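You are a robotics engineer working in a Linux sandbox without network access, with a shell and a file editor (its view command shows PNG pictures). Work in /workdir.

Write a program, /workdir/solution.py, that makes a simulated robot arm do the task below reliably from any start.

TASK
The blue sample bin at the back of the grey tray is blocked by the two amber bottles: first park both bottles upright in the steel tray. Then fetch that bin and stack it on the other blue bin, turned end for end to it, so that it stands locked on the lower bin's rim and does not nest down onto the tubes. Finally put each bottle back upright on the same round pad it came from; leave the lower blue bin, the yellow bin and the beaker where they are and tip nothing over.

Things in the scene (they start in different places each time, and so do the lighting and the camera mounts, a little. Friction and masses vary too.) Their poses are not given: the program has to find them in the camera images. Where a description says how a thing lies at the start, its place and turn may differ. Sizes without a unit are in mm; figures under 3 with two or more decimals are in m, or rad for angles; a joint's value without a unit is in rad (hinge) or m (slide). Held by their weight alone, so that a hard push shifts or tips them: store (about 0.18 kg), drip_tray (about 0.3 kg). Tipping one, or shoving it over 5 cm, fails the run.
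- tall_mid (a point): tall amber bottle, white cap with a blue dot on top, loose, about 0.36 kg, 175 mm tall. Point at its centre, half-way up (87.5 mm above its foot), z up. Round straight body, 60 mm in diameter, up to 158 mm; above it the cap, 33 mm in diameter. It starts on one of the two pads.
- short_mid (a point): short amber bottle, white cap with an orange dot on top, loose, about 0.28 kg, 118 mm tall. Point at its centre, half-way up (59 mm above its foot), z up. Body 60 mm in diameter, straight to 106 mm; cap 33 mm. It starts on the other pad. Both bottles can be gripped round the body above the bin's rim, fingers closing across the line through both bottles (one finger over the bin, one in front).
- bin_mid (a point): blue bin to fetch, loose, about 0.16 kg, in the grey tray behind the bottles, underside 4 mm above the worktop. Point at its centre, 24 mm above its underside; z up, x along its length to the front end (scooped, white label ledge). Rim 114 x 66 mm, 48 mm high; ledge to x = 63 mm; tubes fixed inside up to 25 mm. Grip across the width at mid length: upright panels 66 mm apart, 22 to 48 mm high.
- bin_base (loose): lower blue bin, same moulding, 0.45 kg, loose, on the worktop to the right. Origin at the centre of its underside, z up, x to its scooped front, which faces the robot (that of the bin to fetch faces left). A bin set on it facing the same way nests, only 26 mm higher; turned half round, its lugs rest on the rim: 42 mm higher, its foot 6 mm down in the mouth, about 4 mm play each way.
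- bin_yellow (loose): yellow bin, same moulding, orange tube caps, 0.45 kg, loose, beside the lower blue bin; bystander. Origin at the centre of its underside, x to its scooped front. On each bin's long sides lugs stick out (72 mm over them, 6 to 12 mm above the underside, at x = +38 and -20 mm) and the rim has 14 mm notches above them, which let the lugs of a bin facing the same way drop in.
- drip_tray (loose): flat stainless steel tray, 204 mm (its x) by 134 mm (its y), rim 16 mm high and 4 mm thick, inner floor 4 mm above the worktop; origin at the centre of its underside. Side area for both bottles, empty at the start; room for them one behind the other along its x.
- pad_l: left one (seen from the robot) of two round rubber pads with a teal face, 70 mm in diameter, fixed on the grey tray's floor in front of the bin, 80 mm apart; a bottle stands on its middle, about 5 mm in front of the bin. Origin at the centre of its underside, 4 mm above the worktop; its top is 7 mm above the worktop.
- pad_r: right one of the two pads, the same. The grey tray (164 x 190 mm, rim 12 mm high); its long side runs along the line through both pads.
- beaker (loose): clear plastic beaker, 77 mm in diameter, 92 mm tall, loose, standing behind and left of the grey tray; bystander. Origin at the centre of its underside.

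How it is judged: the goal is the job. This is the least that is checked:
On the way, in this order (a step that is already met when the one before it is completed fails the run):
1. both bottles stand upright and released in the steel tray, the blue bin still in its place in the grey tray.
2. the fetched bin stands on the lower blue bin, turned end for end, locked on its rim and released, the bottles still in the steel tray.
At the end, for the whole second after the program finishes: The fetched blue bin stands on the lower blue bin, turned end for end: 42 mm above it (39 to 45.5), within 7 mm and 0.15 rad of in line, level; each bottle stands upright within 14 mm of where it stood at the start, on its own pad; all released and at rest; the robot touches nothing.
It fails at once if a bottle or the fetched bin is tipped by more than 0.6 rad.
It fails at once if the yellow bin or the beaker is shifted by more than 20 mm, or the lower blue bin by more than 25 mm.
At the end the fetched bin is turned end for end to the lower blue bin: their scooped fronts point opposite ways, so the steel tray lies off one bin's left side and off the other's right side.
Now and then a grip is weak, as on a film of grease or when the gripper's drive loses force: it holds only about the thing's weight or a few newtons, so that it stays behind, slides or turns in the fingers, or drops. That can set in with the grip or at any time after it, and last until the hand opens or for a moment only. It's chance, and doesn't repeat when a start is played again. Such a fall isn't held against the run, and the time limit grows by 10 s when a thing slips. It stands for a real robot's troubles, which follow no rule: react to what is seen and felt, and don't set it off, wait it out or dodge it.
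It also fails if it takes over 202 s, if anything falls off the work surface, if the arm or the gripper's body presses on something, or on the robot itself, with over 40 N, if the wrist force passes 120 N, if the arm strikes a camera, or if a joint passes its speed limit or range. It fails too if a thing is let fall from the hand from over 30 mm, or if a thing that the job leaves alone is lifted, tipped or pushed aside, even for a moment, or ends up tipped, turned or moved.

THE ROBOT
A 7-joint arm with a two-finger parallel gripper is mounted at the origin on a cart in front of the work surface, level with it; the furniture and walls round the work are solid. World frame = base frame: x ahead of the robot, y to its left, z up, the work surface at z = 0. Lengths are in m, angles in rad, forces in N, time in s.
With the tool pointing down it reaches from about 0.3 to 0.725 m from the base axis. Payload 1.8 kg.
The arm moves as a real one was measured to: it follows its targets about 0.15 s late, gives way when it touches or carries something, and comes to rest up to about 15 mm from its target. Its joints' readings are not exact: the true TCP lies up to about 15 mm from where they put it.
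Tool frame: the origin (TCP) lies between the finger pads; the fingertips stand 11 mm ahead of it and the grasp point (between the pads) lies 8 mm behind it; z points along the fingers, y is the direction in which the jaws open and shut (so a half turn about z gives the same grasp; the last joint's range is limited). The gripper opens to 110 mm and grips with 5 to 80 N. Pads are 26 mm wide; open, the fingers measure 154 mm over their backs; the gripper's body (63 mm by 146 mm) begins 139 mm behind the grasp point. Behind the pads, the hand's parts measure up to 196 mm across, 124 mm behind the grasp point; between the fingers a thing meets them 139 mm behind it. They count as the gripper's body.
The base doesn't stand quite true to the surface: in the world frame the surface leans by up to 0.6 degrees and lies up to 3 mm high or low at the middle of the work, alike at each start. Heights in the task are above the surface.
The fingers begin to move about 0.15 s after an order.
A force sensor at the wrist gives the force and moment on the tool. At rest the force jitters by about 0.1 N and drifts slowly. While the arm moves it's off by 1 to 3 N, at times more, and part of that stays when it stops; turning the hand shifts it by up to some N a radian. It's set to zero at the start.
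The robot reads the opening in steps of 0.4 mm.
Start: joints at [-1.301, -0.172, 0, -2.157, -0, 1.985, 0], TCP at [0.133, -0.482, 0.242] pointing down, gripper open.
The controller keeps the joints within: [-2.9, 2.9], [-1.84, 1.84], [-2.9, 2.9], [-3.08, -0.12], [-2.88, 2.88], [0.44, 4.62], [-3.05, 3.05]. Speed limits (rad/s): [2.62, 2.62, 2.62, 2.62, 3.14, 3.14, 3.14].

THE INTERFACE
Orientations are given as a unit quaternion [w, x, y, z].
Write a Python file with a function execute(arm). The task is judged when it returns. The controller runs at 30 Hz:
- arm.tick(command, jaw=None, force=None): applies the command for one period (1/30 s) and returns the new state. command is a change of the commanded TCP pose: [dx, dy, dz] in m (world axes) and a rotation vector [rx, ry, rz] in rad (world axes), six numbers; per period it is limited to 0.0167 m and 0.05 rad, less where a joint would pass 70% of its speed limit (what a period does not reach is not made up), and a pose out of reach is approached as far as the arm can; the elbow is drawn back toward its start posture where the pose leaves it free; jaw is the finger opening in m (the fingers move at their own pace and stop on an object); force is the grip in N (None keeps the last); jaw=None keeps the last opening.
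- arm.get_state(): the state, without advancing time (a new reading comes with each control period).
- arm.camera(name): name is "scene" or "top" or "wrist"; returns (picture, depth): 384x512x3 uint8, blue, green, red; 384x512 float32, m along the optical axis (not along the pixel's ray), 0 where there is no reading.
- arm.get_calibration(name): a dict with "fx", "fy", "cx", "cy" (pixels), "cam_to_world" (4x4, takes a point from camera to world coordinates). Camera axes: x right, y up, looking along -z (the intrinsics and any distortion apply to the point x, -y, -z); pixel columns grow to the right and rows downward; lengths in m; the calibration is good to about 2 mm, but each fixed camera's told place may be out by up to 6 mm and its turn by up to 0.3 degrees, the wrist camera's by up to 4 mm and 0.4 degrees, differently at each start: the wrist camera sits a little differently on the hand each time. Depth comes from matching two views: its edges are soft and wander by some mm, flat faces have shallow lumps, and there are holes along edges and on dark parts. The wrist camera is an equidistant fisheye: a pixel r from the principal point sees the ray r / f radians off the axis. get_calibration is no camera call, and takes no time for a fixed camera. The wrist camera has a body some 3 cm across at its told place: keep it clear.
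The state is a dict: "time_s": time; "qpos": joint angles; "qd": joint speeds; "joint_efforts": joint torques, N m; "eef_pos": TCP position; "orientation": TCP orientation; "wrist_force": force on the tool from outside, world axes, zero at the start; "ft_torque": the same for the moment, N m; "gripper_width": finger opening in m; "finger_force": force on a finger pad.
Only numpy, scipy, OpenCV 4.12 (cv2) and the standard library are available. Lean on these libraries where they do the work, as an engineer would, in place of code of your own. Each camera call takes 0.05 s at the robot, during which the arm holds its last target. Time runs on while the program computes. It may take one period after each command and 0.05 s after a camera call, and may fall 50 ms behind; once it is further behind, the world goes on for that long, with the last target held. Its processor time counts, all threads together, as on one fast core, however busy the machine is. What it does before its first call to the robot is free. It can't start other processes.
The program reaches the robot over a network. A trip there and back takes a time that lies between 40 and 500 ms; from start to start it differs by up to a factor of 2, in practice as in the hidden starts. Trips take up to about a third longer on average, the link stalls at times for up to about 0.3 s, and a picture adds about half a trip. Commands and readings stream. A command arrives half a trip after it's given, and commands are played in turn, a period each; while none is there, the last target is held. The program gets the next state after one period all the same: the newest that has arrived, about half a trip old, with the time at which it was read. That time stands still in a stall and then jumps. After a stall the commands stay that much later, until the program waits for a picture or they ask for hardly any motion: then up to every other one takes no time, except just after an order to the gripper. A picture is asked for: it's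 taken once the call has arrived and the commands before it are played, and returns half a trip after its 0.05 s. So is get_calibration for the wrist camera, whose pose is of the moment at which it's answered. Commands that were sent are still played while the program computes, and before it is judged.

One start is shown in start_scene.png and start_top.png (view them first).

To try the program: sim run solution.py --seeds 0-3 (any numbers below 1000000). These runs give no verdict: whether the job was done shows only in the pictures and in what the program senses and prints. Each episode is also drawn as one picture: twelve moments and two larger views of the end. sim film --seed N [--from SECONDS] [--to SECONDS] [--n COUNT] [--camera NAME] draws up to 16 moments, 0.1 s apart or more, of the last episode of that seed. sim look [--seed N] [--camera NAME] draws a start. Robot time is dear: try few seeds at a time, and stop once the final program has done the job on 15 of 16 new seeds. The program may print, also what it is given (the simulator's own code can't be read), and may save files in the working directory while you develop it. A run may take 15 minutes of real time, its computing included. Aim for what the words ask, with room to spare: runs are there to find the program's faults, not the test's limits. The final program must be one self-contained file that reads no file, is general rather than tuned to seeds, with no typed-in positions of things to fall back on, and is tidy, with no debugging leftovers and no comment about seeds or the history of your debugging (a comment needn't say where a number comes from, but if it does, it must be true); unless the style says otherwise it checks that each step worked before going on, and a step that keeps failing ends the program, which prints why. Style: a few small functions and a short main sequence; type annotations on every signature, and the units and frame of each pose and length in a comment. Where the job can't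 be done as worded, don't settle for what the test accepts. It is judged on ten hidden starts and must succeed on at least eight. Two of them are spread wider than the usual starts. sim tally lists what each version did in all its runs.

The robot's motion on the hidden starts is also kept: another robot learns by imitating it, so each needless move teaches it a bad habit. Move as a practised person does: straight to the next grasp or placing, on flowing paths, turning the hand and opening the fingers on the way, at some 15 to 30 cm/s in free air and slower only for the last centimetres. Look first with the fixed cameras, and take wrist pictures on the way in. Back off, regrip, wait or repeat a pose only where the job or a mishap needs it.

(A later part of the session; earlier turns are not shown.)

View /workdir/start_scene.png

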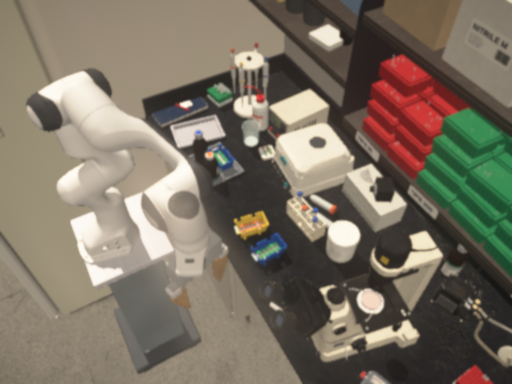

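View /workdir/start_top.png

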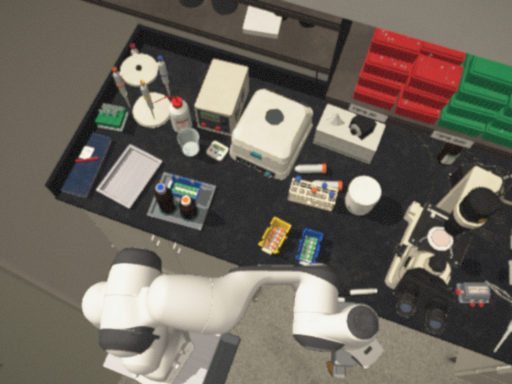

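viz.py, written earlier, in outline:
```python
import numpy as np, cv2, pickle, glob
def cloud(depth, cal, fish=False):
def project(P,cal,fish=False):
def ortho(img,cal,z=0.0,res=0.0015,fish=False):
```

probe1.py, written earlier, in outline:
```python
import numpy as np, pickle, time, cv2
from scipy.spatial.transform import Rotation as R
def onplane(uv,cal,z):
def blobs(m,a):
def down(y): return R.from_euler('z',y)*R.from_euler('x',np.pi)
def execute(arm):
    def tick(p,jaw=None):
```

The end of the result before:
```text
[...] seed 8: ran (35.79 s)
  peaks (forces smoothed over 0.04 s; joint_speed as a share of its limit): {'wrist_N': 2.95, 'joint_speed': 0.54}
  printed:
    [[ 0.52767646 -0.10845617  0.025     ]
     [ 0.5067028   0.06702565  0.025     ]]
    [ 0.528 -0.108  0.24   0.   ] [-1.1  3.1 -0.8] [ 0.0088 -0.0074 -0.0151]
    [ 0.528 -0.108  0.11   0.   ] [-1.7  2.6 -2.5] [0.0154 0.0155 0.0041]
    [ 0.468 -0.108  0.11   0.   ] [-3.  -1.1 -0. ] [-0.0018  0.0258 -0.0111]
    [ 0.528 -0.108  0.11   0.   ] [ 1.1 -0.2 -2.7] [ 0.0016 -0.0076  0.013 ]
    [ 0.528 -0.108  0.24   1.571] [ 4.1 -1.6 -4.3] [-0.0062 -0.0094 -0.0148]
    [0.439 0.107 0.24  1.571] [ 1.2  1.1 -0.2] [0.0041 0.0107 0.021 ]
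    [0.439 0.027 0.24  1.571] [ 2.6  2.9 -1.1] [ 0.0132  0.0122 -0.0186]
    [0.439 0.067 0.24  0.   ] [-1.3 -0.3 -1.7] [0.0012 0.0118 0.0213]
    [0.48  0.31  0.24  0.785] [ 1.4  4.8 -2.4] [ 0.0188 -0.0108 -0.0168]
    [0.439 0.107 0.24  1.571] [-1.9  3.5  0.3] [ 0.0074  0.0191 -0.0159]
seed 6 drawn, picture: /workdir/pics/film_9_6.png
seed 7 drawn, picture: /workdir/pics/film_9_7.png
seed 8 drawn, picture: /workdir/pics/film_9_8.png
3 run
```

```bash
cd /workdir; cat >> viz.py <<'E'
def plot(series,W=1400,H=200):
    out=[]
    for name,t,Y in series:
        Y=np.array(Y).reshape(len(t),-1); t=np.array(t); im=np.full((H,W,3),255,np.uint8); lo,hi=Y.min(),Y.max()+1e-9
        X=50+(t-t[0])/(t[-1]-t[0])*(W-60); f=lambda y:H-8-(y-lo)/(hi-lo)*(H-16)
        st=max(1,int((t[-1]-t[0])/25))
        for s in range(int(t[0])+1,int(t[-1])+1,st):
            x=int(np.interp(s,t,X)); cv2.line(im,(x,0),(x,H),(230,230,230)); cv2.putText(im,str(s),(x,H-2),0,.3,(0,0,0))
        for y in list(np.linspace(lo,hi,5))+[0]:
            cv2.line(im,(50,int(f(y))),(W,int(f(y))),(220,220,220) if y else (120,120,120)); cv2.putText(im,f'{y:.3g}',(0,int(f(y))+3),0,.35,(0,0,0))
        for y,c in zip(Y.T,[(0,0,255),(0,160,0),(255,0,0),(0,0,0),(200,0,200),(0,160,200),(200,200,0)]):
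            cv2.polylines(im,[np.c_[X,f(y)].astype(np.int32)],False,c)
        cv2.putText(im,name,(60,12),0,.45,(0,0,0)); out.append(im)
    return np.vstack(out)
E
cat > v4.py <<'E'
from viz import *
from scipy.spatial.transform import Rotation as R
from probe1 import down
D=[pickle.load(open(f,'rb')) for f in sorted(glob.glob('data/p_*'))]
d=D[0]; p=[x[0] for x in d['pics']]
cv2.imwrite('a.png',np.vstack([np.hstack(p[i:i+3]) for i in (0,3,6)]))
L=d['log']; t=np.arange(len(L))/30; c=np.array([l[0] for l in L]); e=np.array([l[1]['eef_pos'] for l in L])
lag=min(range(3,30),key=lambda k:np.abs(e[k:]-c[:-k,:3]).mean()); print(lag)
rv=[(R.from_quat(l[1]['orientation'],scalar_first=True)*down(cc[3]).inv()).as_rotvec() for l,cc in zip(L[lag:],c)]
cv2.imwrite('b.png',plot([('cmd',t[lag:],c[:-lag,:3]),('err',t[lag:],(e[lag:]-c[:-lag,:3])*1000),('rot',t[lag:],rv),('F',t[lag:],[l[1]['wrist_force'] for l in L[lag:]]),('w',t[lag:],[l[1]['gripper_width'] for l in L[lag:]])]))
E
python3 v4.py
```

View /workdir/a.png

View /workdir/b.png

```text
15
```

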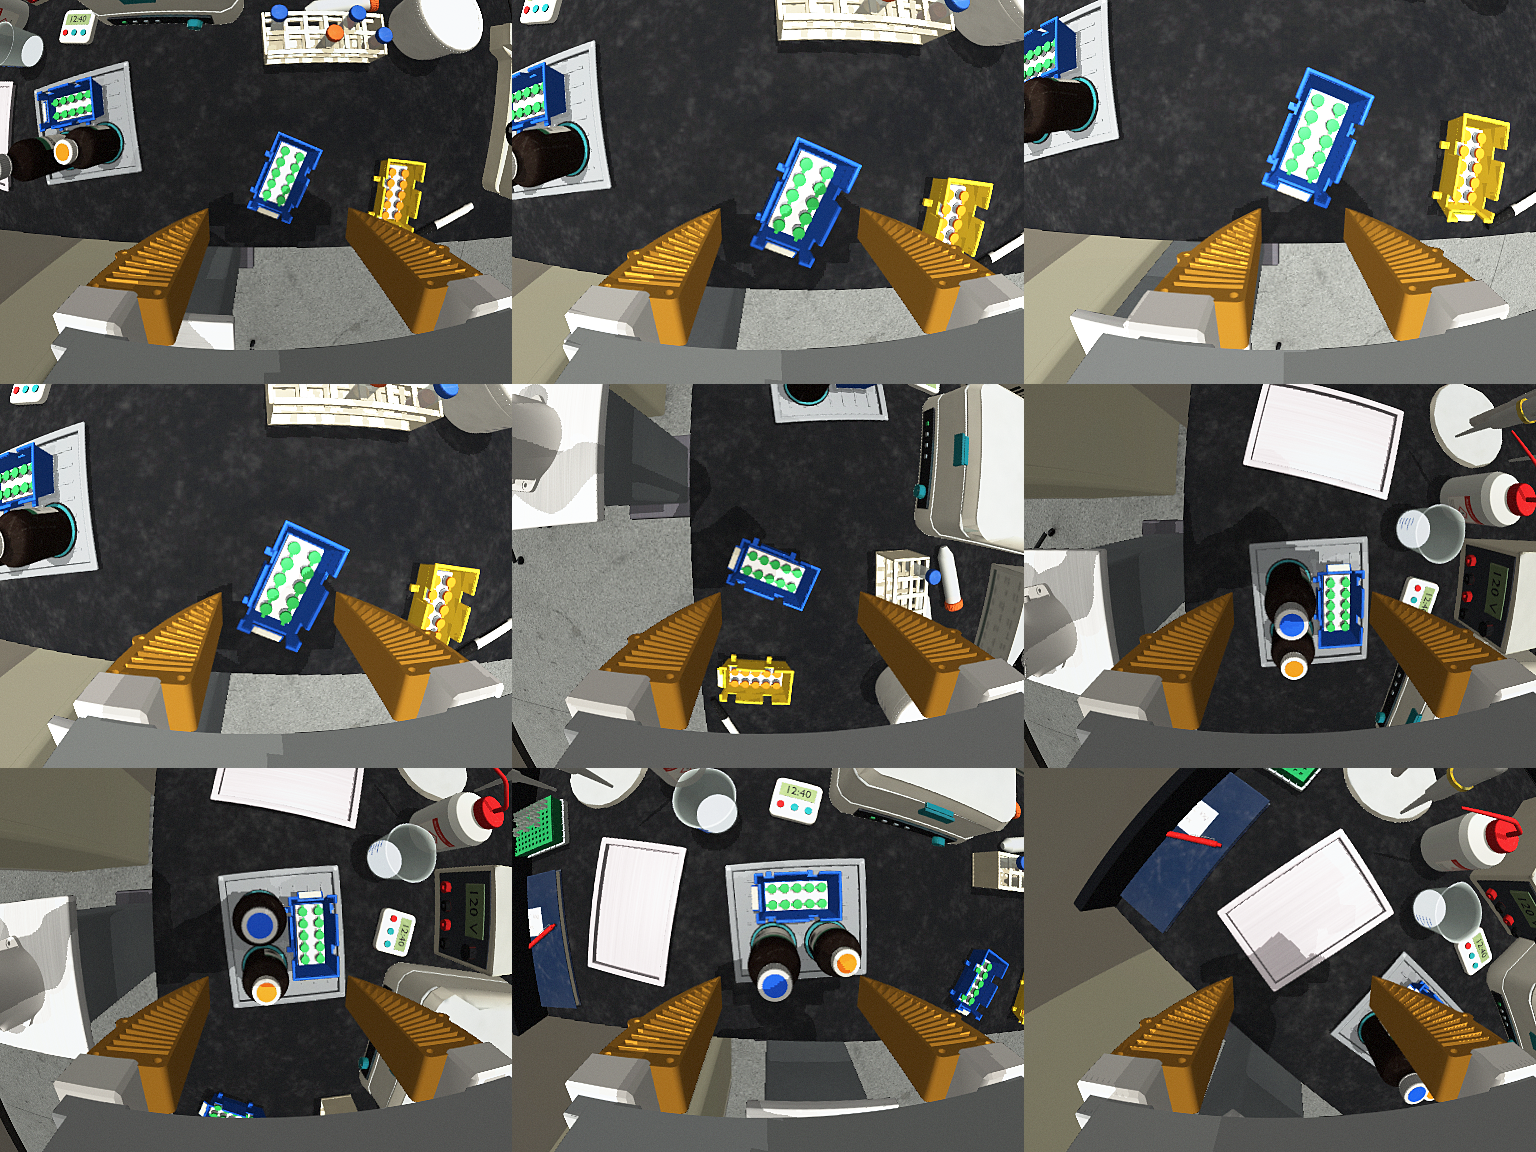

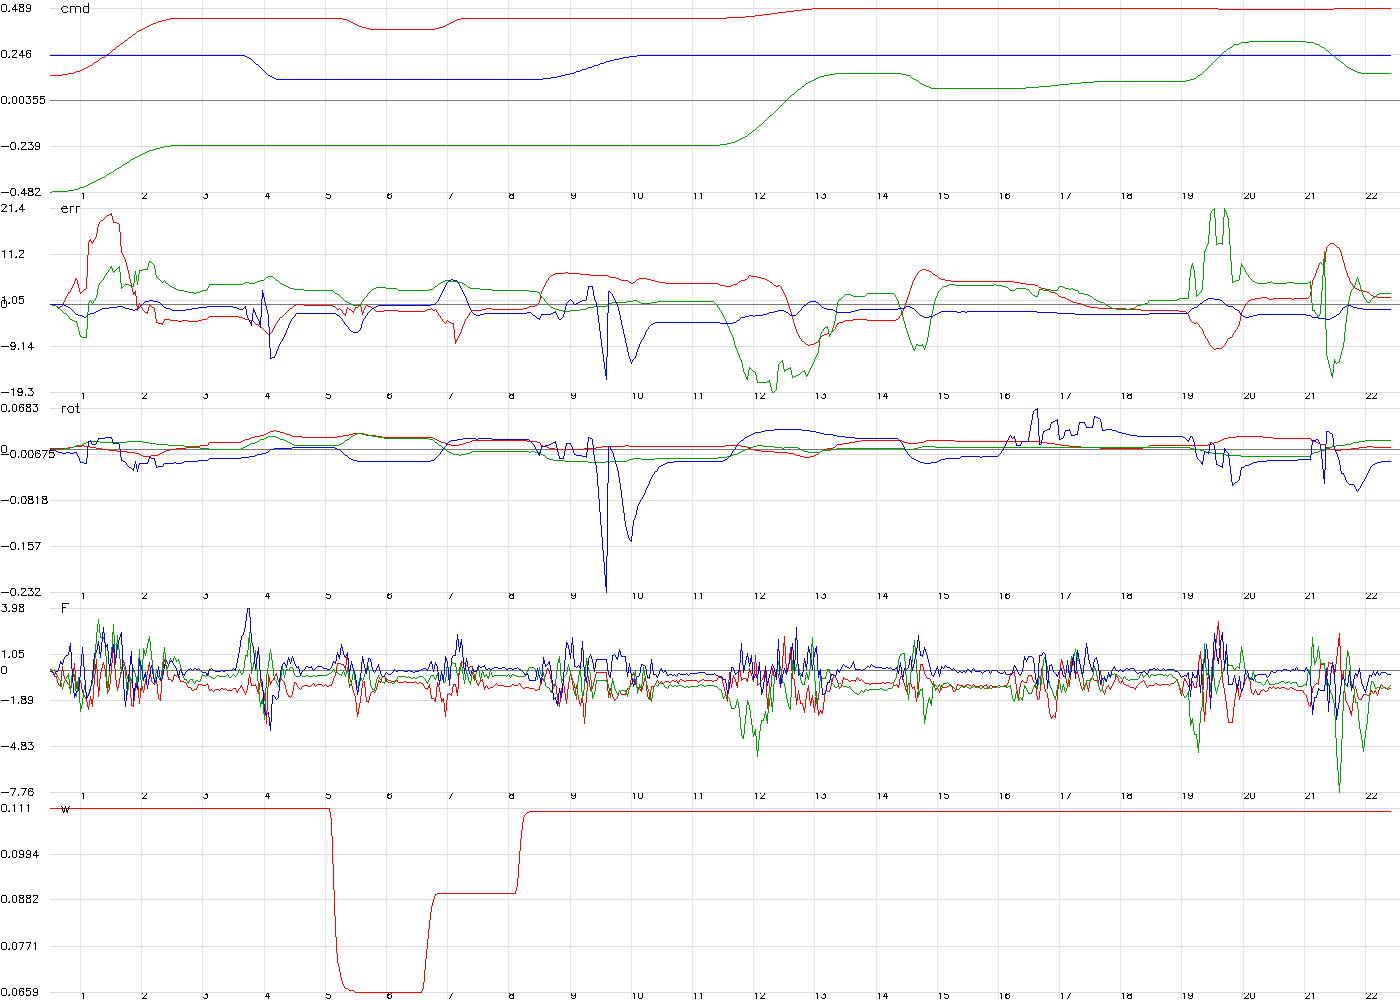

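```bash
cd /workdir; cat > v5.py <<'E'
from viz import *
from scipy.spatial.transform import Rotation as R
from probe1 import down
np.set_printoptions(suppress=True,linewidth=170,precision=4)
DH=[(0,.333,0),(0,0,-1),(0,.316,1),(.0825,0,1),(-.0825,.384,-1),(0,0,1),(.088,0,1)]
def fk(q):
    T=np.eye(4);F=[]
    for (a,d,al),t in zip(DH,q):
        A=np.eye(4);Rx=R.from_euler('x',al*np.pi/2);A[:3,:3]=(Rx*R.from_euler('z',t)).as_matrix();A[:3,3]=Rx.apply([a,0,d]);T=T@A;F.append(T)
    return F
def jac(q,p): return np.array([np.r_[np.cross(T[:3,2],p-T[:3,3]),T[:3,2]] for T in fk(q)]).T
def pose(s):
    T=np.eye(4);T[:3,:3]=R.from_quat(s['orientation'],scalar_first=True).as_matrix();T[:3,3]=s['eef_pos'];return T
if __name__=='__main__':
  D=[pickle.load(open(f,'rb')) for f in sorted(glob.glob('data/p_*'))]
  A=[];b=[]
  for d in D:
    L=d['log']; Q=np.array([l[1]['qpos'] for l in L]); s=np.zeros(7);S=[s]
    for dq in np.diff(Q,axis=0): s=np.clip(s+dq/.002,-1,1);S.append(s)
    for im,dep,st,cal,k in d['pics']:
        c=L[k-1][0]; J=jac(st['qpos'],st['eef_pos'])
        e=np.r_[st['eef_pos']-c[:3]-[0,0,.0014],(R.from_quat(st['orientation'],scalar_first=True)*down(c[3]).inv()).as_rotvec()]
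        print(S[k-1].round(1),(np.linalg.pinv(J)@e*1000).round(1), st['qpos'].round(2))
        W=np.r_[1,1,1,.2,.2,.2]; A.append(W[:,None]*-J*S[k-1]); b.append(W*e)
    print((np.linalg.inv(fk(st['qpos'])[-1])@pose(st)), np.linalg.inv(pose(st))@cal['cam_to_world'])
  A=np.vstack(A);b=np.concatenate(b);x=np.linalg.lstsq(A,b,rcond=None)[0];print(x,b.reshape(-1,6).std(0),(b-A@x).reshape(-1,6).std(0))
  for d in D:
    print()
    for im,dep,st,cal,k in d['pics'][:8]:
        hsv=cv2.cvtColor(im,cv2.COLOR_BGR2HSV); m=cv2.inRange(hsv,(55,70,80),(80,255,255)); P=cloud(dep,cal,True)
        n,l,s,c=cv2.connectedComponentsWithStats(m); ok=[i for i in range(1,n) if s[i,4]>20 and 150<c[i,0]<400 and 80<c[i,1]<300]
        X=np.array([P[(l==i)&(dep>0)].mean(0) for i in ok]); 
        tb=P[(abs(P[...,2])<.025)&(hsv[...,2]<70)&(dep>0)&(np.linalg.norm(P[...,:2]-X.mean(0)[:2],axis=-1)<.25)&(P[...,0]>.34)]
        for it in range(3):
            M=np.c_[tb[:,:2]-X.mean(0)[:2],np.ones(len(tb))]; co=np.linalg.lstsq(M,tb[:,2],rcond=None)[0]; r=tb[:,2]-M@co; tb=tb[abs(r)<2.5*r.std()]
        print(len(ok),X.mean(0),co,r.std().round(4))
  d=D[0];im,dep,st,cal,k=d['pics'][1]; P=cloud(dep,cal,True); h=hm(P[...,2],-.01,.06);h[dep==0]=0; sl=np.s_[120:280,200:370]
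  im2,dep,st,cal,k=d['pics'][5]; P=cloud(dep,cal,True); h2=hm(P[...,2],-.01,.2);h2[dep==0]=0;s2=np.s_[145:305,200:370]
  cv2.imwrite('a.png',cv2.resize(np.vstack([np.hstack([im[sl],h[sl]]),np.hstack([im2[s2],h2[s2]])]),None,fx=4,fy=4,interpolation=cv2.INTER_CUBIC))
E
python3 v5.py
```

View /workdir/a.png

```text
[ 1.  1. -1.  1.  1. -0. -1.] [  0.2  -6.9  -1.5 -10.9  12.5  -1.7   7.5] [-0.69 -0.2   0.18 -2.19  0.05  1.99 -0.52]
[ 1.  -1.  -1.  -0.7 -1.   1.  -1. ] [ -0.6  14.1  -1.5  11.2  17.6 -13.5 -17.9] [-0.62 -0.02  0.12 -2.35  0.02  2.31 -0.52]
[ 1. -1. -1. -1. -1.  1. -1.] [ -0.4  16.8  -0.3  19.6   9.4 -29.3  12.7] [-0.61 -0.17  0.05 -2.51  0.02  2.32 -0.56]
[ 1.  1.  1.  1. -1.  1.  1.] [ -0.3   3.   -2.4  -5.1  19.3   3.2 -33.4] [-0.56 -0.03  0.06 -2.37  0.02  2.33 -0.53]
[ 1. -1. -1.  1. -1. -1. -1.] [-0.1  6.5 -0.7 -9.4 12.6 25.1 12.1] [-0.47 -0.18 -0.02 -2.18  0.01  2.01 -2.05]
[ 1.   1.  -1.   1.   0.7 -1.   1. ] [  2.3  -8.1  -5.2 -15.5  19.1   8.2 -29.9] [ 0.03 -0.16  0.24 -2.14  0.06  1.99 -1.35]
[ 1. -1. -1. -1. -1. -1. -1.] [ 0.5 20.5 -0.6 14.4 12.8  4.3  6.5] [ 0.04 -0.17  0.09 -2.17  0.03  1.99 -1.45]
[ 1. -1. -1. -1. -1. -1.  1.] [  1.7   1.3  -3.4  -6.9   7.4   5.6 -26. ] [ 0.08 -0.17  0.12 -2.17  0.03  1.99  0.16]
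[ 1.  1. -1.  1. -1. -1. -1.] [  0.   -5.8   0.2 -21.5  12.   35.5  12.2] [ 0.4   0.04  0.17 -1.93  0.    1.99 -0.19]
[-1. -1.  1. -1. -1. -1. -1.] [ -0.3  20.7  -0.5  19.4  10.  -11.6  12.1] [ 0.32 -0.12 -0.04 -2.11  0.    1.97 -1.27]
[[ 1.     -0.      0.      0.    ]
 [-0.      1.     -0.     -0.    ]
 [-0.      0.      1.      0.3373]
 [ 0.      0.      0.      1.    ]] [[ 0.0004  0.9703  0.242   0.0818]
 [ 1.     -0.0004 -0.0001 -0.0175]
 [ 0.      0.242  -0.9703 -0.2093]
 [ 0.      0.      0.      1.    ]]
[ 1.  1. -1.  1. -1. -1. -1.] [ -0.9  -8.8  -0.5 -24.5  10.   35.8  11.9] [-0.72  0.08  0.19 -1.88 -0.01  1.98 -0.51]
[ 1.  -1.  -1.  -0.9 -1.   1.  -1. ] [ -0.9  15.3   0.2  15.6   8.1 -15.7   4. ] [-0.64  0.23  0.11 -2.02 -0.02  2.23 -0.51]
[-1. -1. -1. -1. -1.  1. -1.] [  1.9  17.   -1.9  22.3 -16.  -30.6  21. ] [-0.64  0.09  0.05 -2.2  -0.02  2.27 -0.56]
[ 1.   1.  -1.   1.  -0.4  1.   1. ] [ -2.2   1.2   0.2 -12.7  -6.8  26.5 -21.4] [-0.58  0.21  0.05 -2.05 -0.02  2.27 -0.54]
[-1.  -1.   1.   1.  -0.4 -1.  -1. ] [  2.2   6.8  -0.8  -8.7 -14.5  24.9  20. ] [-0.6   0.09  0.07 -1.86 -0.02  1.97 -2.08]
[ 1.  1. -1.  1. -1.  1.  1.] [  4.2  -7.   -7.1  -8.8  15.8 -15.6 -27.5] [ 0.15 -0.25  0.28 -2.23  0.09  1.97 -1.21]
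[ 1. -1. -1. -1. -1.  1. -1.] [  0.8  18.2  -1.4  16.5  11.2 -15.3   4. ] [ 0.18 -0.31  0.1  -2.3   0.05  1.97 -1.31]
[ 1.  1. -1.  1.  1.  1.  1.] [  2.6  -8.2  -3.6  -9.5  -0.5 -11.5 -22.5] [ 0.2  -0.3   0.16 -2.28  0.05  1.98  0.31]
[ 1.  1. -1.  1. -1. -1. -1.] [  0.1  -2.4   0.3 -18.2  12.7  34.5  12.1] [ 0.44  0.04  0.14 -1.93  0.01  1.99 -0.2 ]
[ 1. -1. -1. -1. -1. -1. -1.] [ -1.2  14.6   0.5  15.6   4.6 -18.2  14.8] [ 0.44 -0.22  0.01 -2.21  0.01  1.97 -1.11]
[[ 1.      0.      0.      0.    ]
 [-0.      1.     -0.     -0.    ]
 [-0.      0.      1.      0.3373]
 [ 0.      0.      0.      1.    ]] [[ 0.0004  0.9703  0.242   0.0818]
 [ 1.     -0.0004 -0.0001 -0.0174]
 [ 0.      0.242  -0.9703 -0.2093]
 [ 0.      0.      0.      1.    ]]
[ 1.   1.  -1.   1.  -1.   0.5 -1. ] [ -0.2  -9.4  -0.9 -17.5  13.6  13.8   8.3] [-0.45 -0.07  0.24 -2.05  0.03  1.99 -0.21]
[ 1.  -1.  -1.  -0.9 -1.   1.  -1. ] [ -2.1  14.6   0.7  12.2  12.8 -16.  -14. ] [-0.35  0.1   0.15 -2.2  -0.    2.28 -0.21]
[ 1. -1. -1. -1. -1.  1. -1.] [ -1.   15.    1.3  19.5 -11.3 -29.3  19.1] [-0.31 -0.06  0.08 -2.39 -0.    2.3  -0.21]
[ 1.  1. -1.  1. -1.  1. -1.] [ -1.7   3.8   0.2  -8.8   4.1  19.7 -17.2] [-0.27  0.09  0.06 -2.22 -0.    2.31 -0.21]
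[ 1. -1. -1.  1. -1. -1. -1.] [ 0.   6.7  1.  -9.6 -5.  26.6 18.1] [-0.24 -0.05  0.03 -2.04 -0.    2.   -1.76]
[ 1. -1. -1. -1.  1. -1.  1.] [  2.4  15.5  -3.8  12.5   2.5  -7.  -22.6] [ 0.06 -0.31  0.16 -2.29  0.06  1.98 -1.4 ]
[-1.  -1.  -0.8 -1.  -1.  -1.  -1. ] [-0.5 21.4 -2.4 15.9 14.1 -5.7 10.2] [ 0.04 -0.34  0.01 -2.33  0.02  1.98 -1.5 ]
[-0.5 -1.   0.8 -1.   1.  -1.   1. ] [  2.3   9.9  -3.4   3.4  -0.6  -5.4 -21.9] [-0.01 -0.34  0.15 -2.33  0.05  1.98  0.08]
[ 1.  1. -1.  1. -1. -1. -1.] [  0.   -5.1   0.2 -20.9  11.7  35.3  12.3] [ 0.39  0.04  0.19 -1.93  0.    1.99 -0.19]
[-1.  -1.  -0.1 -1.  -1.  -1.  -1. ] [  1.2  14.3  -0.8  14.1  14.3 -16.2  10.5] [ 0.32 -0.31 -0.08 -2.29 -0.01  1.97 -1.3 ]
[[ 1.      0.      0.      0.    ]
 [-0.      1.     -0.     -0.    ]
 [-0.      0.      1.      0.3373]
 [ 0.      0.      0.      1.    ]] [[ 0.0004  0.9702  0.2422  0.0818]
 [ 1.     -0.0004 -0.0001 -0.0175]
 [-0.      0.2422 -0.9702 -0.2093]
 [ 0.      0.      0.      1.    ]]
[-0.0023  0.0032 -0.      0.0015  0.0038  0.006   0.0135] [0.003  0.0026 0.0013 0.0019 0.0026 0.0032] [0.0024 0.0023 0.0016 0.0017 0.0022 0.0015]

2 [ 0.4318 -0.2529  0.0282] [-0.0029 -0.011   0.0062] 0.0009
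2 [ 0.4357 -0.25    0.0292] [-0.0009 -0.0087  0.0063] 0.0008
6 [ 0.4459 -0.2548  0.0289] [-0.0017 -0.0078  0.0056] 0.0008
4 [ 0.4434 -0.2531  0.0292] [-0.0005 -0.008   0.0063] 0.0008
6 [ 0.4231 -0.2463  0.0284] [-0.0022 -0.0143  0.0064] 0.0009
4 [0.557  0.0958 0.0369] [ 0.0129 -0.0121  0.0107] 0.0009
6 [0.5615 0.0887 0.0352] [ 0.0106 -0.0123  0.0092] 0.0009
6 [0.5563 0.0842 0.0359] [ 0.0125 -0.007   0.01  ] 0.0009

3 [ 0.512  -0.311   0.0266] [-0.005  -0.0173  0.004 ] 0.001
6 [ 0.5195 -0.3099  0.0276] [-0.0039 -0.0157  0.0044] 0.0008
8 [ 0.516  -0.3121  0.0268] [-0.0038 -0.0134  0.0036] 0.0008
7 [ 0.5135 -0.3087  0.0273] [-0.0021 -0.0135  0.0046] 0.0008
8 [ 0.5078 -0.3077  0.0274] [ 0.0013 -0.0182  0.0042] 0.001
5 [0.5005 0.1637 0.0341] [ 0.0182 -0.012   0.0083] 0.0011
8 [0.5043 0.1514 0.0326] [ 0.0163 -0.0127  0.0068] 0.001
9 [0.5038 0.1559 0.0333] [ 0.0121 -0.0076  0.0072] 0.001

7 [ 0.5119 -0.0323  0.0291] [ 0.0048 -0.0177  0.0047] 0.001
5 [ 0.5137 -0.0922  0.0299] [ 0.0055 -0.0159  0.0059] 0.0008
6 [ 0.5342 -0.1136  0.0291] [ 0.0057 -0.0139  0.006 ] 0.0008
3 [ 0.5144 -0.1103  0.0295] [ 0.0063 -0.0138  0.0063] 0.0008
11 [ 0.5186 -0.1049  0.0291] [ 0.0097 -0.0138  0.0063] 0.001
7 [0.5006 0.0603 0.0349] [ 0.0167 -0.0089  0.0085] 0.001
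13 [ 0.5136 -0.0427  0.0321] [ 0.0141 -0.0121  0.0082] 0.001
15 [ 0.5105 -0.0378  0.0332] [ 0.0112 -0.0121  0.0089] 0.001
```

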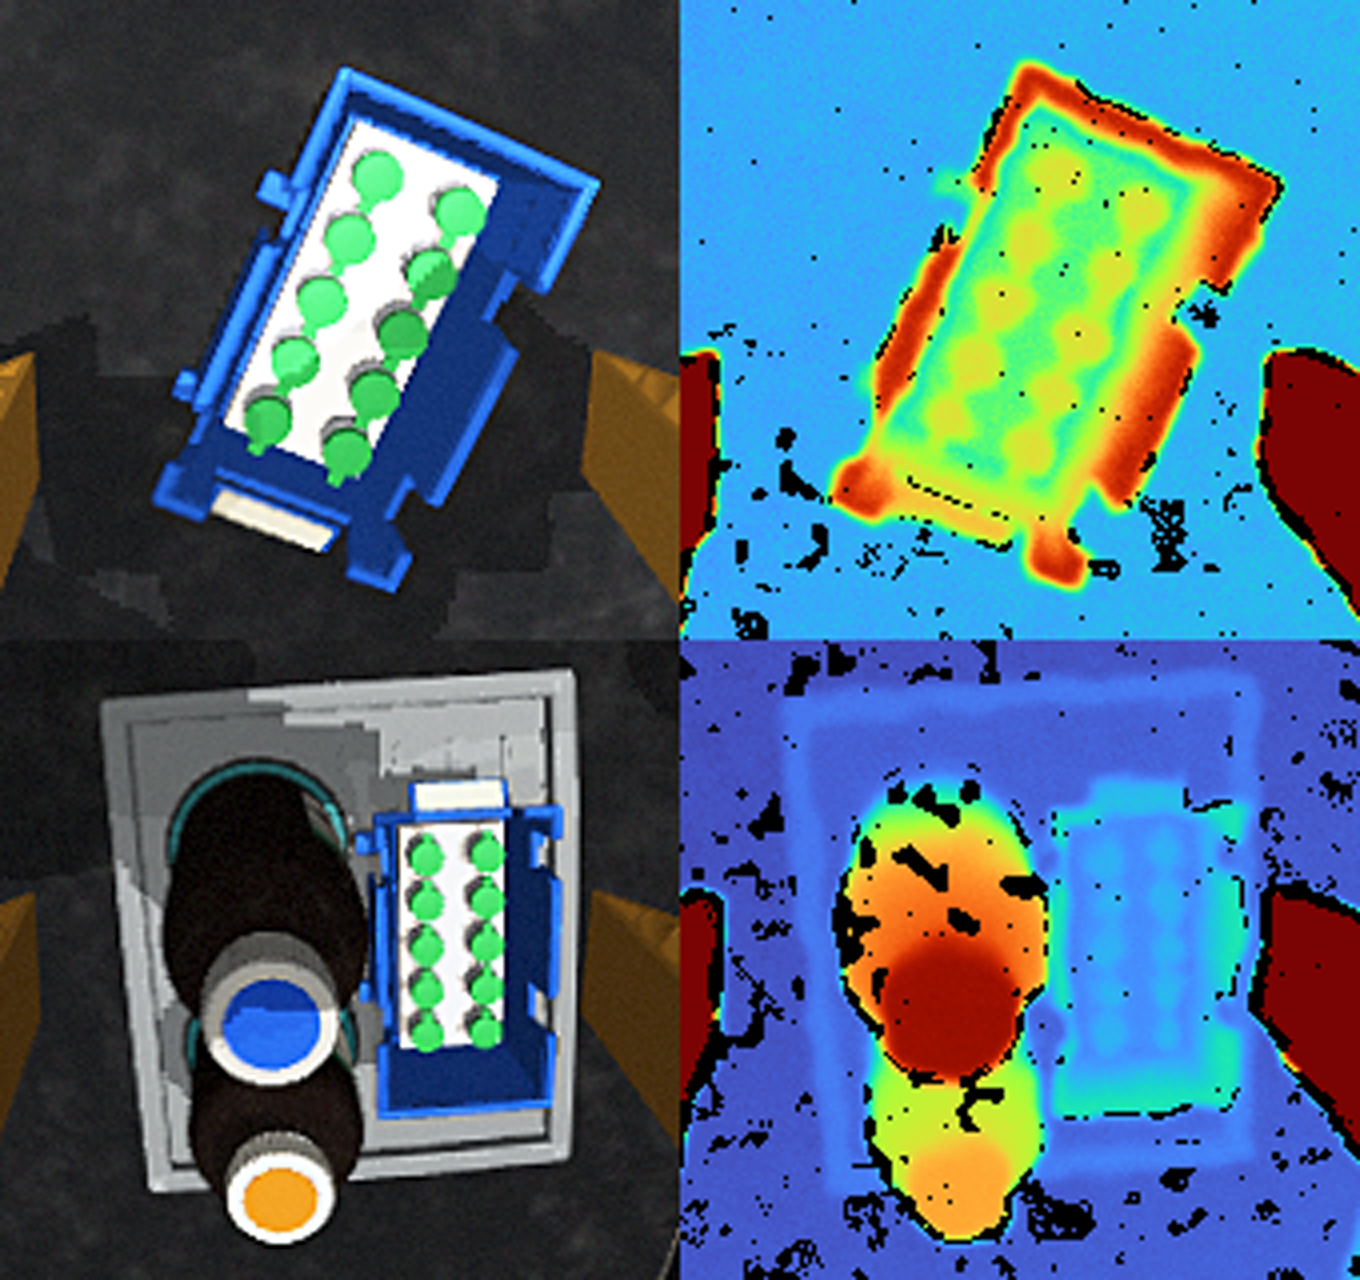

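```bash
cd /workdir; cat > v6.py <<'E'
from v5 import *
from scipy.optimize import least_squares
D=[pickle.load(open(f,'rb')) for f in sorted(glob.glob('data/p_*'))]
def rot(a): return np.array([[np.cos(a),-np.sin(a)],[np.sin(a),np.cos(a)]])
tiles=[]
for d in D:
    print(); row=[]
    for j,(im,dep,st,cal,k) in enumerate(d['pics']):
        if j==8: continue
        hsv=cv2.cvtColor(im,cv2.COLOR_BGR2HSV); m=cv2.inRange(hsv,(55,70,60),(80,255,255)); P=cloud(dep,cal,True); o=cal['cam_to_world'][:3,3]; ray=cloud(dep*0+1,cal,True)-o
        c0=d['log'][d['pics'][0][4]-1][0][:2] if j<5 else d['log'][d['pics'][7][4]-1][0][:2]+[.068,0]
        m&=(np.linalg.norm((o+ray*((.03-o[2])/ray[...,2:]))[...,:2]-c0,axis=-1)<.08).astype(np.uint8)*255
        z=np.median(P[(cv2.erode(m,np.ones((3,3)))>0)&(dep>0),2]); r=ray[m>0]; X=(o+r*((z-o[2])/r[:,2:]))[:,:2]
        c=X.mean(0); a=np.linalg.svd(X-c,full_matrices=False)[2][0]; a*=np.sign(a@([-1,0] if j<5 else [0,1]))
        def f(p):
            G=np.array([(i*p[3],s*p[4]) for i in range(-2,3) for s in(-1,1)]); L=(X*1000-p[:2])@rot(p[2])
            return np.maximum(np.linalg.norm(L[:,None]-G,axis=-1).min(1)-5,0)
        s=least_squares(f,[*c*1000,np.arctan2(a[1],a[0]),17,11],loss='cauchy',f_scale=1); p=s.x
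        L=(P[...,:2]*1000-p[:2])@rot(p[2]); Z=(P[...,2]-z)*1000; ok=(Z>18)&(Z<30)&(abs(L[...,0])<70)&(abs(L[...,1])<45)&(dep>0)
        print(p.round(3),round(z*1000,1),len(X),'rim',np.percentile(L[ok],[1,99],axis=0).T.ravel().round(1),np.percentile(Z[ok],80).round(1))
        gx,gy=np.meshgrid(np.arange(70,-70.1,-1/3),np.arange(45,-45.1,-1/3),indexing='ij'); W=(np.stack([gx,gy],-1)@rot(p[2]).T+p[:2])/1000
        uv=project(np.dstack([W,gx*0+z+.023]),cal,True).astype(np.float32); t=cv2.remap(im,uv[...,0],uv[...,1],cv2.INTER_CUBIC)
        cv2.rectangle(t,(36,39),(234,381),(0,0,255))
        if j in(1,2,4,6,7): row.append(t)
    tiles.append(np.hstack(row))
cv2.imwrite('a.png',np.vstack(tiles))
D+=[pickle.load(open(f,'rb')) for f in sorted(glob.glob('data/s_*'))]
cv=np.full((700,1400,3),255,np.uint8)
for i,d in enumerate(D):
    im,dep,cal=d['wrist']; cal=dict(cal,cam_to_world=np.linalg.inv(pose(d['state']))@cal['cam_to_world']); P=cloud(dep,cal,True)*1000
    hsv=cv2.cvtColor(im,cv2.COLOR_BGR2HSV); m=cv2.inRange(hsv,(10,150,40),(22,255,255)); o=cal['cam_to_world'][:3,3]; ray=cloud(dep*0+1,cal,True)-o; Q=(o+ray*((.011-o[2])/ray[...,2:]))*1000
    n,l,s,c=cv2.connectedComponentsWithStats(m); out=[]
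    for b in sorted(np.argsort(-s[1:,4])[:2]+1,key=lambda b:c[b,0]):
        q=Q[l==b]; t=q[(abs(q[:,0])<6)]; sg=np.sign(t[0,1]); y=np.sort(abs(t[:,1]))[:10].mean(); x=np.sort(q[abs(q[:,1])<y+6,0])[-5:].mean(); out+=[x,y*sg]
    e=(cv2.erode(m,np.ones((5,5)))>0)&(dep>0)&(dep<.3)
    print(np.round(out,1),round(out[3]-out[1],1),round((out[3]+out[1])/2,1),np.median(P[e],axis=0)[[0,2]])
    if i==0:
        for p in P[e]:
            cv2.circle(cv,(int(300+p[0]*5),int(600+p[2]*5)),0,(0,0,255) if p[1]>0 else (255,0,0)); cv2.circle(cv,(int(950+p[1]*5),int(600+p[2]*5)),0,(0,0,0))
cv2.imwrite('b.png',cv)
E
python3 v6.py
```

View /workdir/a.png

View /workdir/b.png

```text

[ 432.339 -252.743    2.749   17.183   11.301] 30.3 694 rim [-56.2  54.6 -33.6  33.8] 21.3
[ 436.157 -249.838    2.753   17.137   11.235] 30.7 1397 rim [-55.9  56.  -33.5  33.9] 22.6
[ 435.641 -250.35     2.752   17.029   11.2  ] 30.3 1449 rim [-57.   56.  -32.1  33. ] 22.3
[ 436.189 -249.773    2.751   17.095   11.253] 30.8 1369 rim [-56.3  55.6 -33.3  34.6] 22.5
[ 433.881 -250.378    2.743   17.207   11.28 ] 30.4 690 rim [-58.2  53.  -32.6  33.3] 21.6
[557.531  83.002   1.646  17.311  11.364] 39.0 650 rim [-58.   53.6 -34.1  42.5] 22.1
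[557.805  82.577   1.643  17.306  11.304] 37.1 705 rim [-57.9  53.4 -33.4  41.4] 22.2
[556.539  81.224   1.642  17.212  11.184] 38.1 783 rim [-57.3  55.1 -31.5  44.5] 22.2
[557.919  83.479   1.643  17.369  11.36 ] 39.2 669 rim [-59.6  53.4 -37.6  43.7] 21.9

[ 507.256 -312.03     2.564   17.278   11.339] 28.5 678 rim [-55.9  54.7 -32.9  32.8] 20.9
[ 510.441 -308.724    2.567   17.24    11.32 ] 29.1 1288 rim [-56.8  55.4 -32.9  33.5] 22.5
[ 510.898 -308.655    2.572   17.041   11.188] 28.2 1489 rim [-57.4  55.8 -32.5  32.7] 22.6
[ 511.033 -308.11     2.571   17.227   11.344] 29.2 1284 rim [-56.8  56.3 -33.2  33.5] 22.6
[ 508.081 -311.252    2.563   17.319   11.387] 28.5 671 rim [-56.   54.7 -32.   32.8] 21.5
[503.604 151.854   1.68   17.458  11.36 ] 36.3 636 rim [-58.   54.7 -33.   43.1] 22.5
[503.769 151.663   1.682  17.328  11.364] 34.6 686 rim [-58.3  54.9 -33.3  39.8] 22.3
[502.981 152.797   1.68   17.199  11.205] 35.3 736 rim [-56.4  55.2 -31.1  43.8] 22.0
[504.391 152.326   1.678  17.368  11.346] 36.7 647 rim [-57.1  53.9 -31.8  43.3] 21.9

[ 521.081 -118.146   -3.062   17.171   11.068] 30.3 668 rim [-55.2  57.6 -33.3  32.8] 21.1
[ 523.506 -113.964   -3.059   17.149   11.142] 30.8 1381 rim [-56.1  56.7 -32.8  32.2] 22.3
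[ 523.315 -114.379   -3.057   16.995   11.136] 30.5 1481 rim [-56.3  56.4 -32.3  32.4] 22.5
[ 523.854 -113.157   -3.059   17.164   11.168] 30.9 1378 rim [-55.9  56.2 -32.6  33.1] 22.3
[ 521.867 -116.878   -3.068   17.193   11.251] 30.8 665 rim [-56.4  54.3 -32.9  33.2] 21.2
[500.762  52.021   1.457  17.329  11.3  ] 36.8 614 rim [-58.2  54.2 -33.1  41.3] 21.6
[501.789  50.052   1.459  17.187  11.284] 34.8 693 rim [-57.3  53.7 -33.1  39.8] 21.6
[500.933  51.242   1.455  17.199  11.17 ] 35.7 729 rim [-57.   53.  -31.2  43.9] 21.9
[501.899  50.164   1.459  17.307  11.372] 36.6 613 rim [-59.   54.1 -37.3  44.2] 22.2
[ 12.2 -53.9  12.2  58.6] 112.5 2.3 [ 11.2806 -89.2008]
[ 12.4 -55.6  12.4  56.1] 111.7 0.3 [ 11.7601 -84.4551]
[ 12.6 -55.5  11.4  56. ] 111.5 0.2 [ 11.1923 -84.1665]
[ 10.8 -53.6  10.4  57. ] 110.6 1.7 [  9.3034 -82.8556]
[ 10.8 -53.8  11.1  57.4] 111.2 1.8 [ 11.0752 -86.2202]
[ 11.7 -57.3  11.4  54.3] 111.6 -1.5 [  9.2091 -86.6905]
[ 12.9 -54.7  12.9  56.8] 111.5 1.1 [ 12.9097 -85.7386]
[ 16.7 -53.5  16.4  57. ] 110.5 1.8 [ 12.8657 -86.316 ]
[ 14.7 -54.2  15.1  55.9] 110.1 0.8 [ 13.4536 -80.642 ]
```

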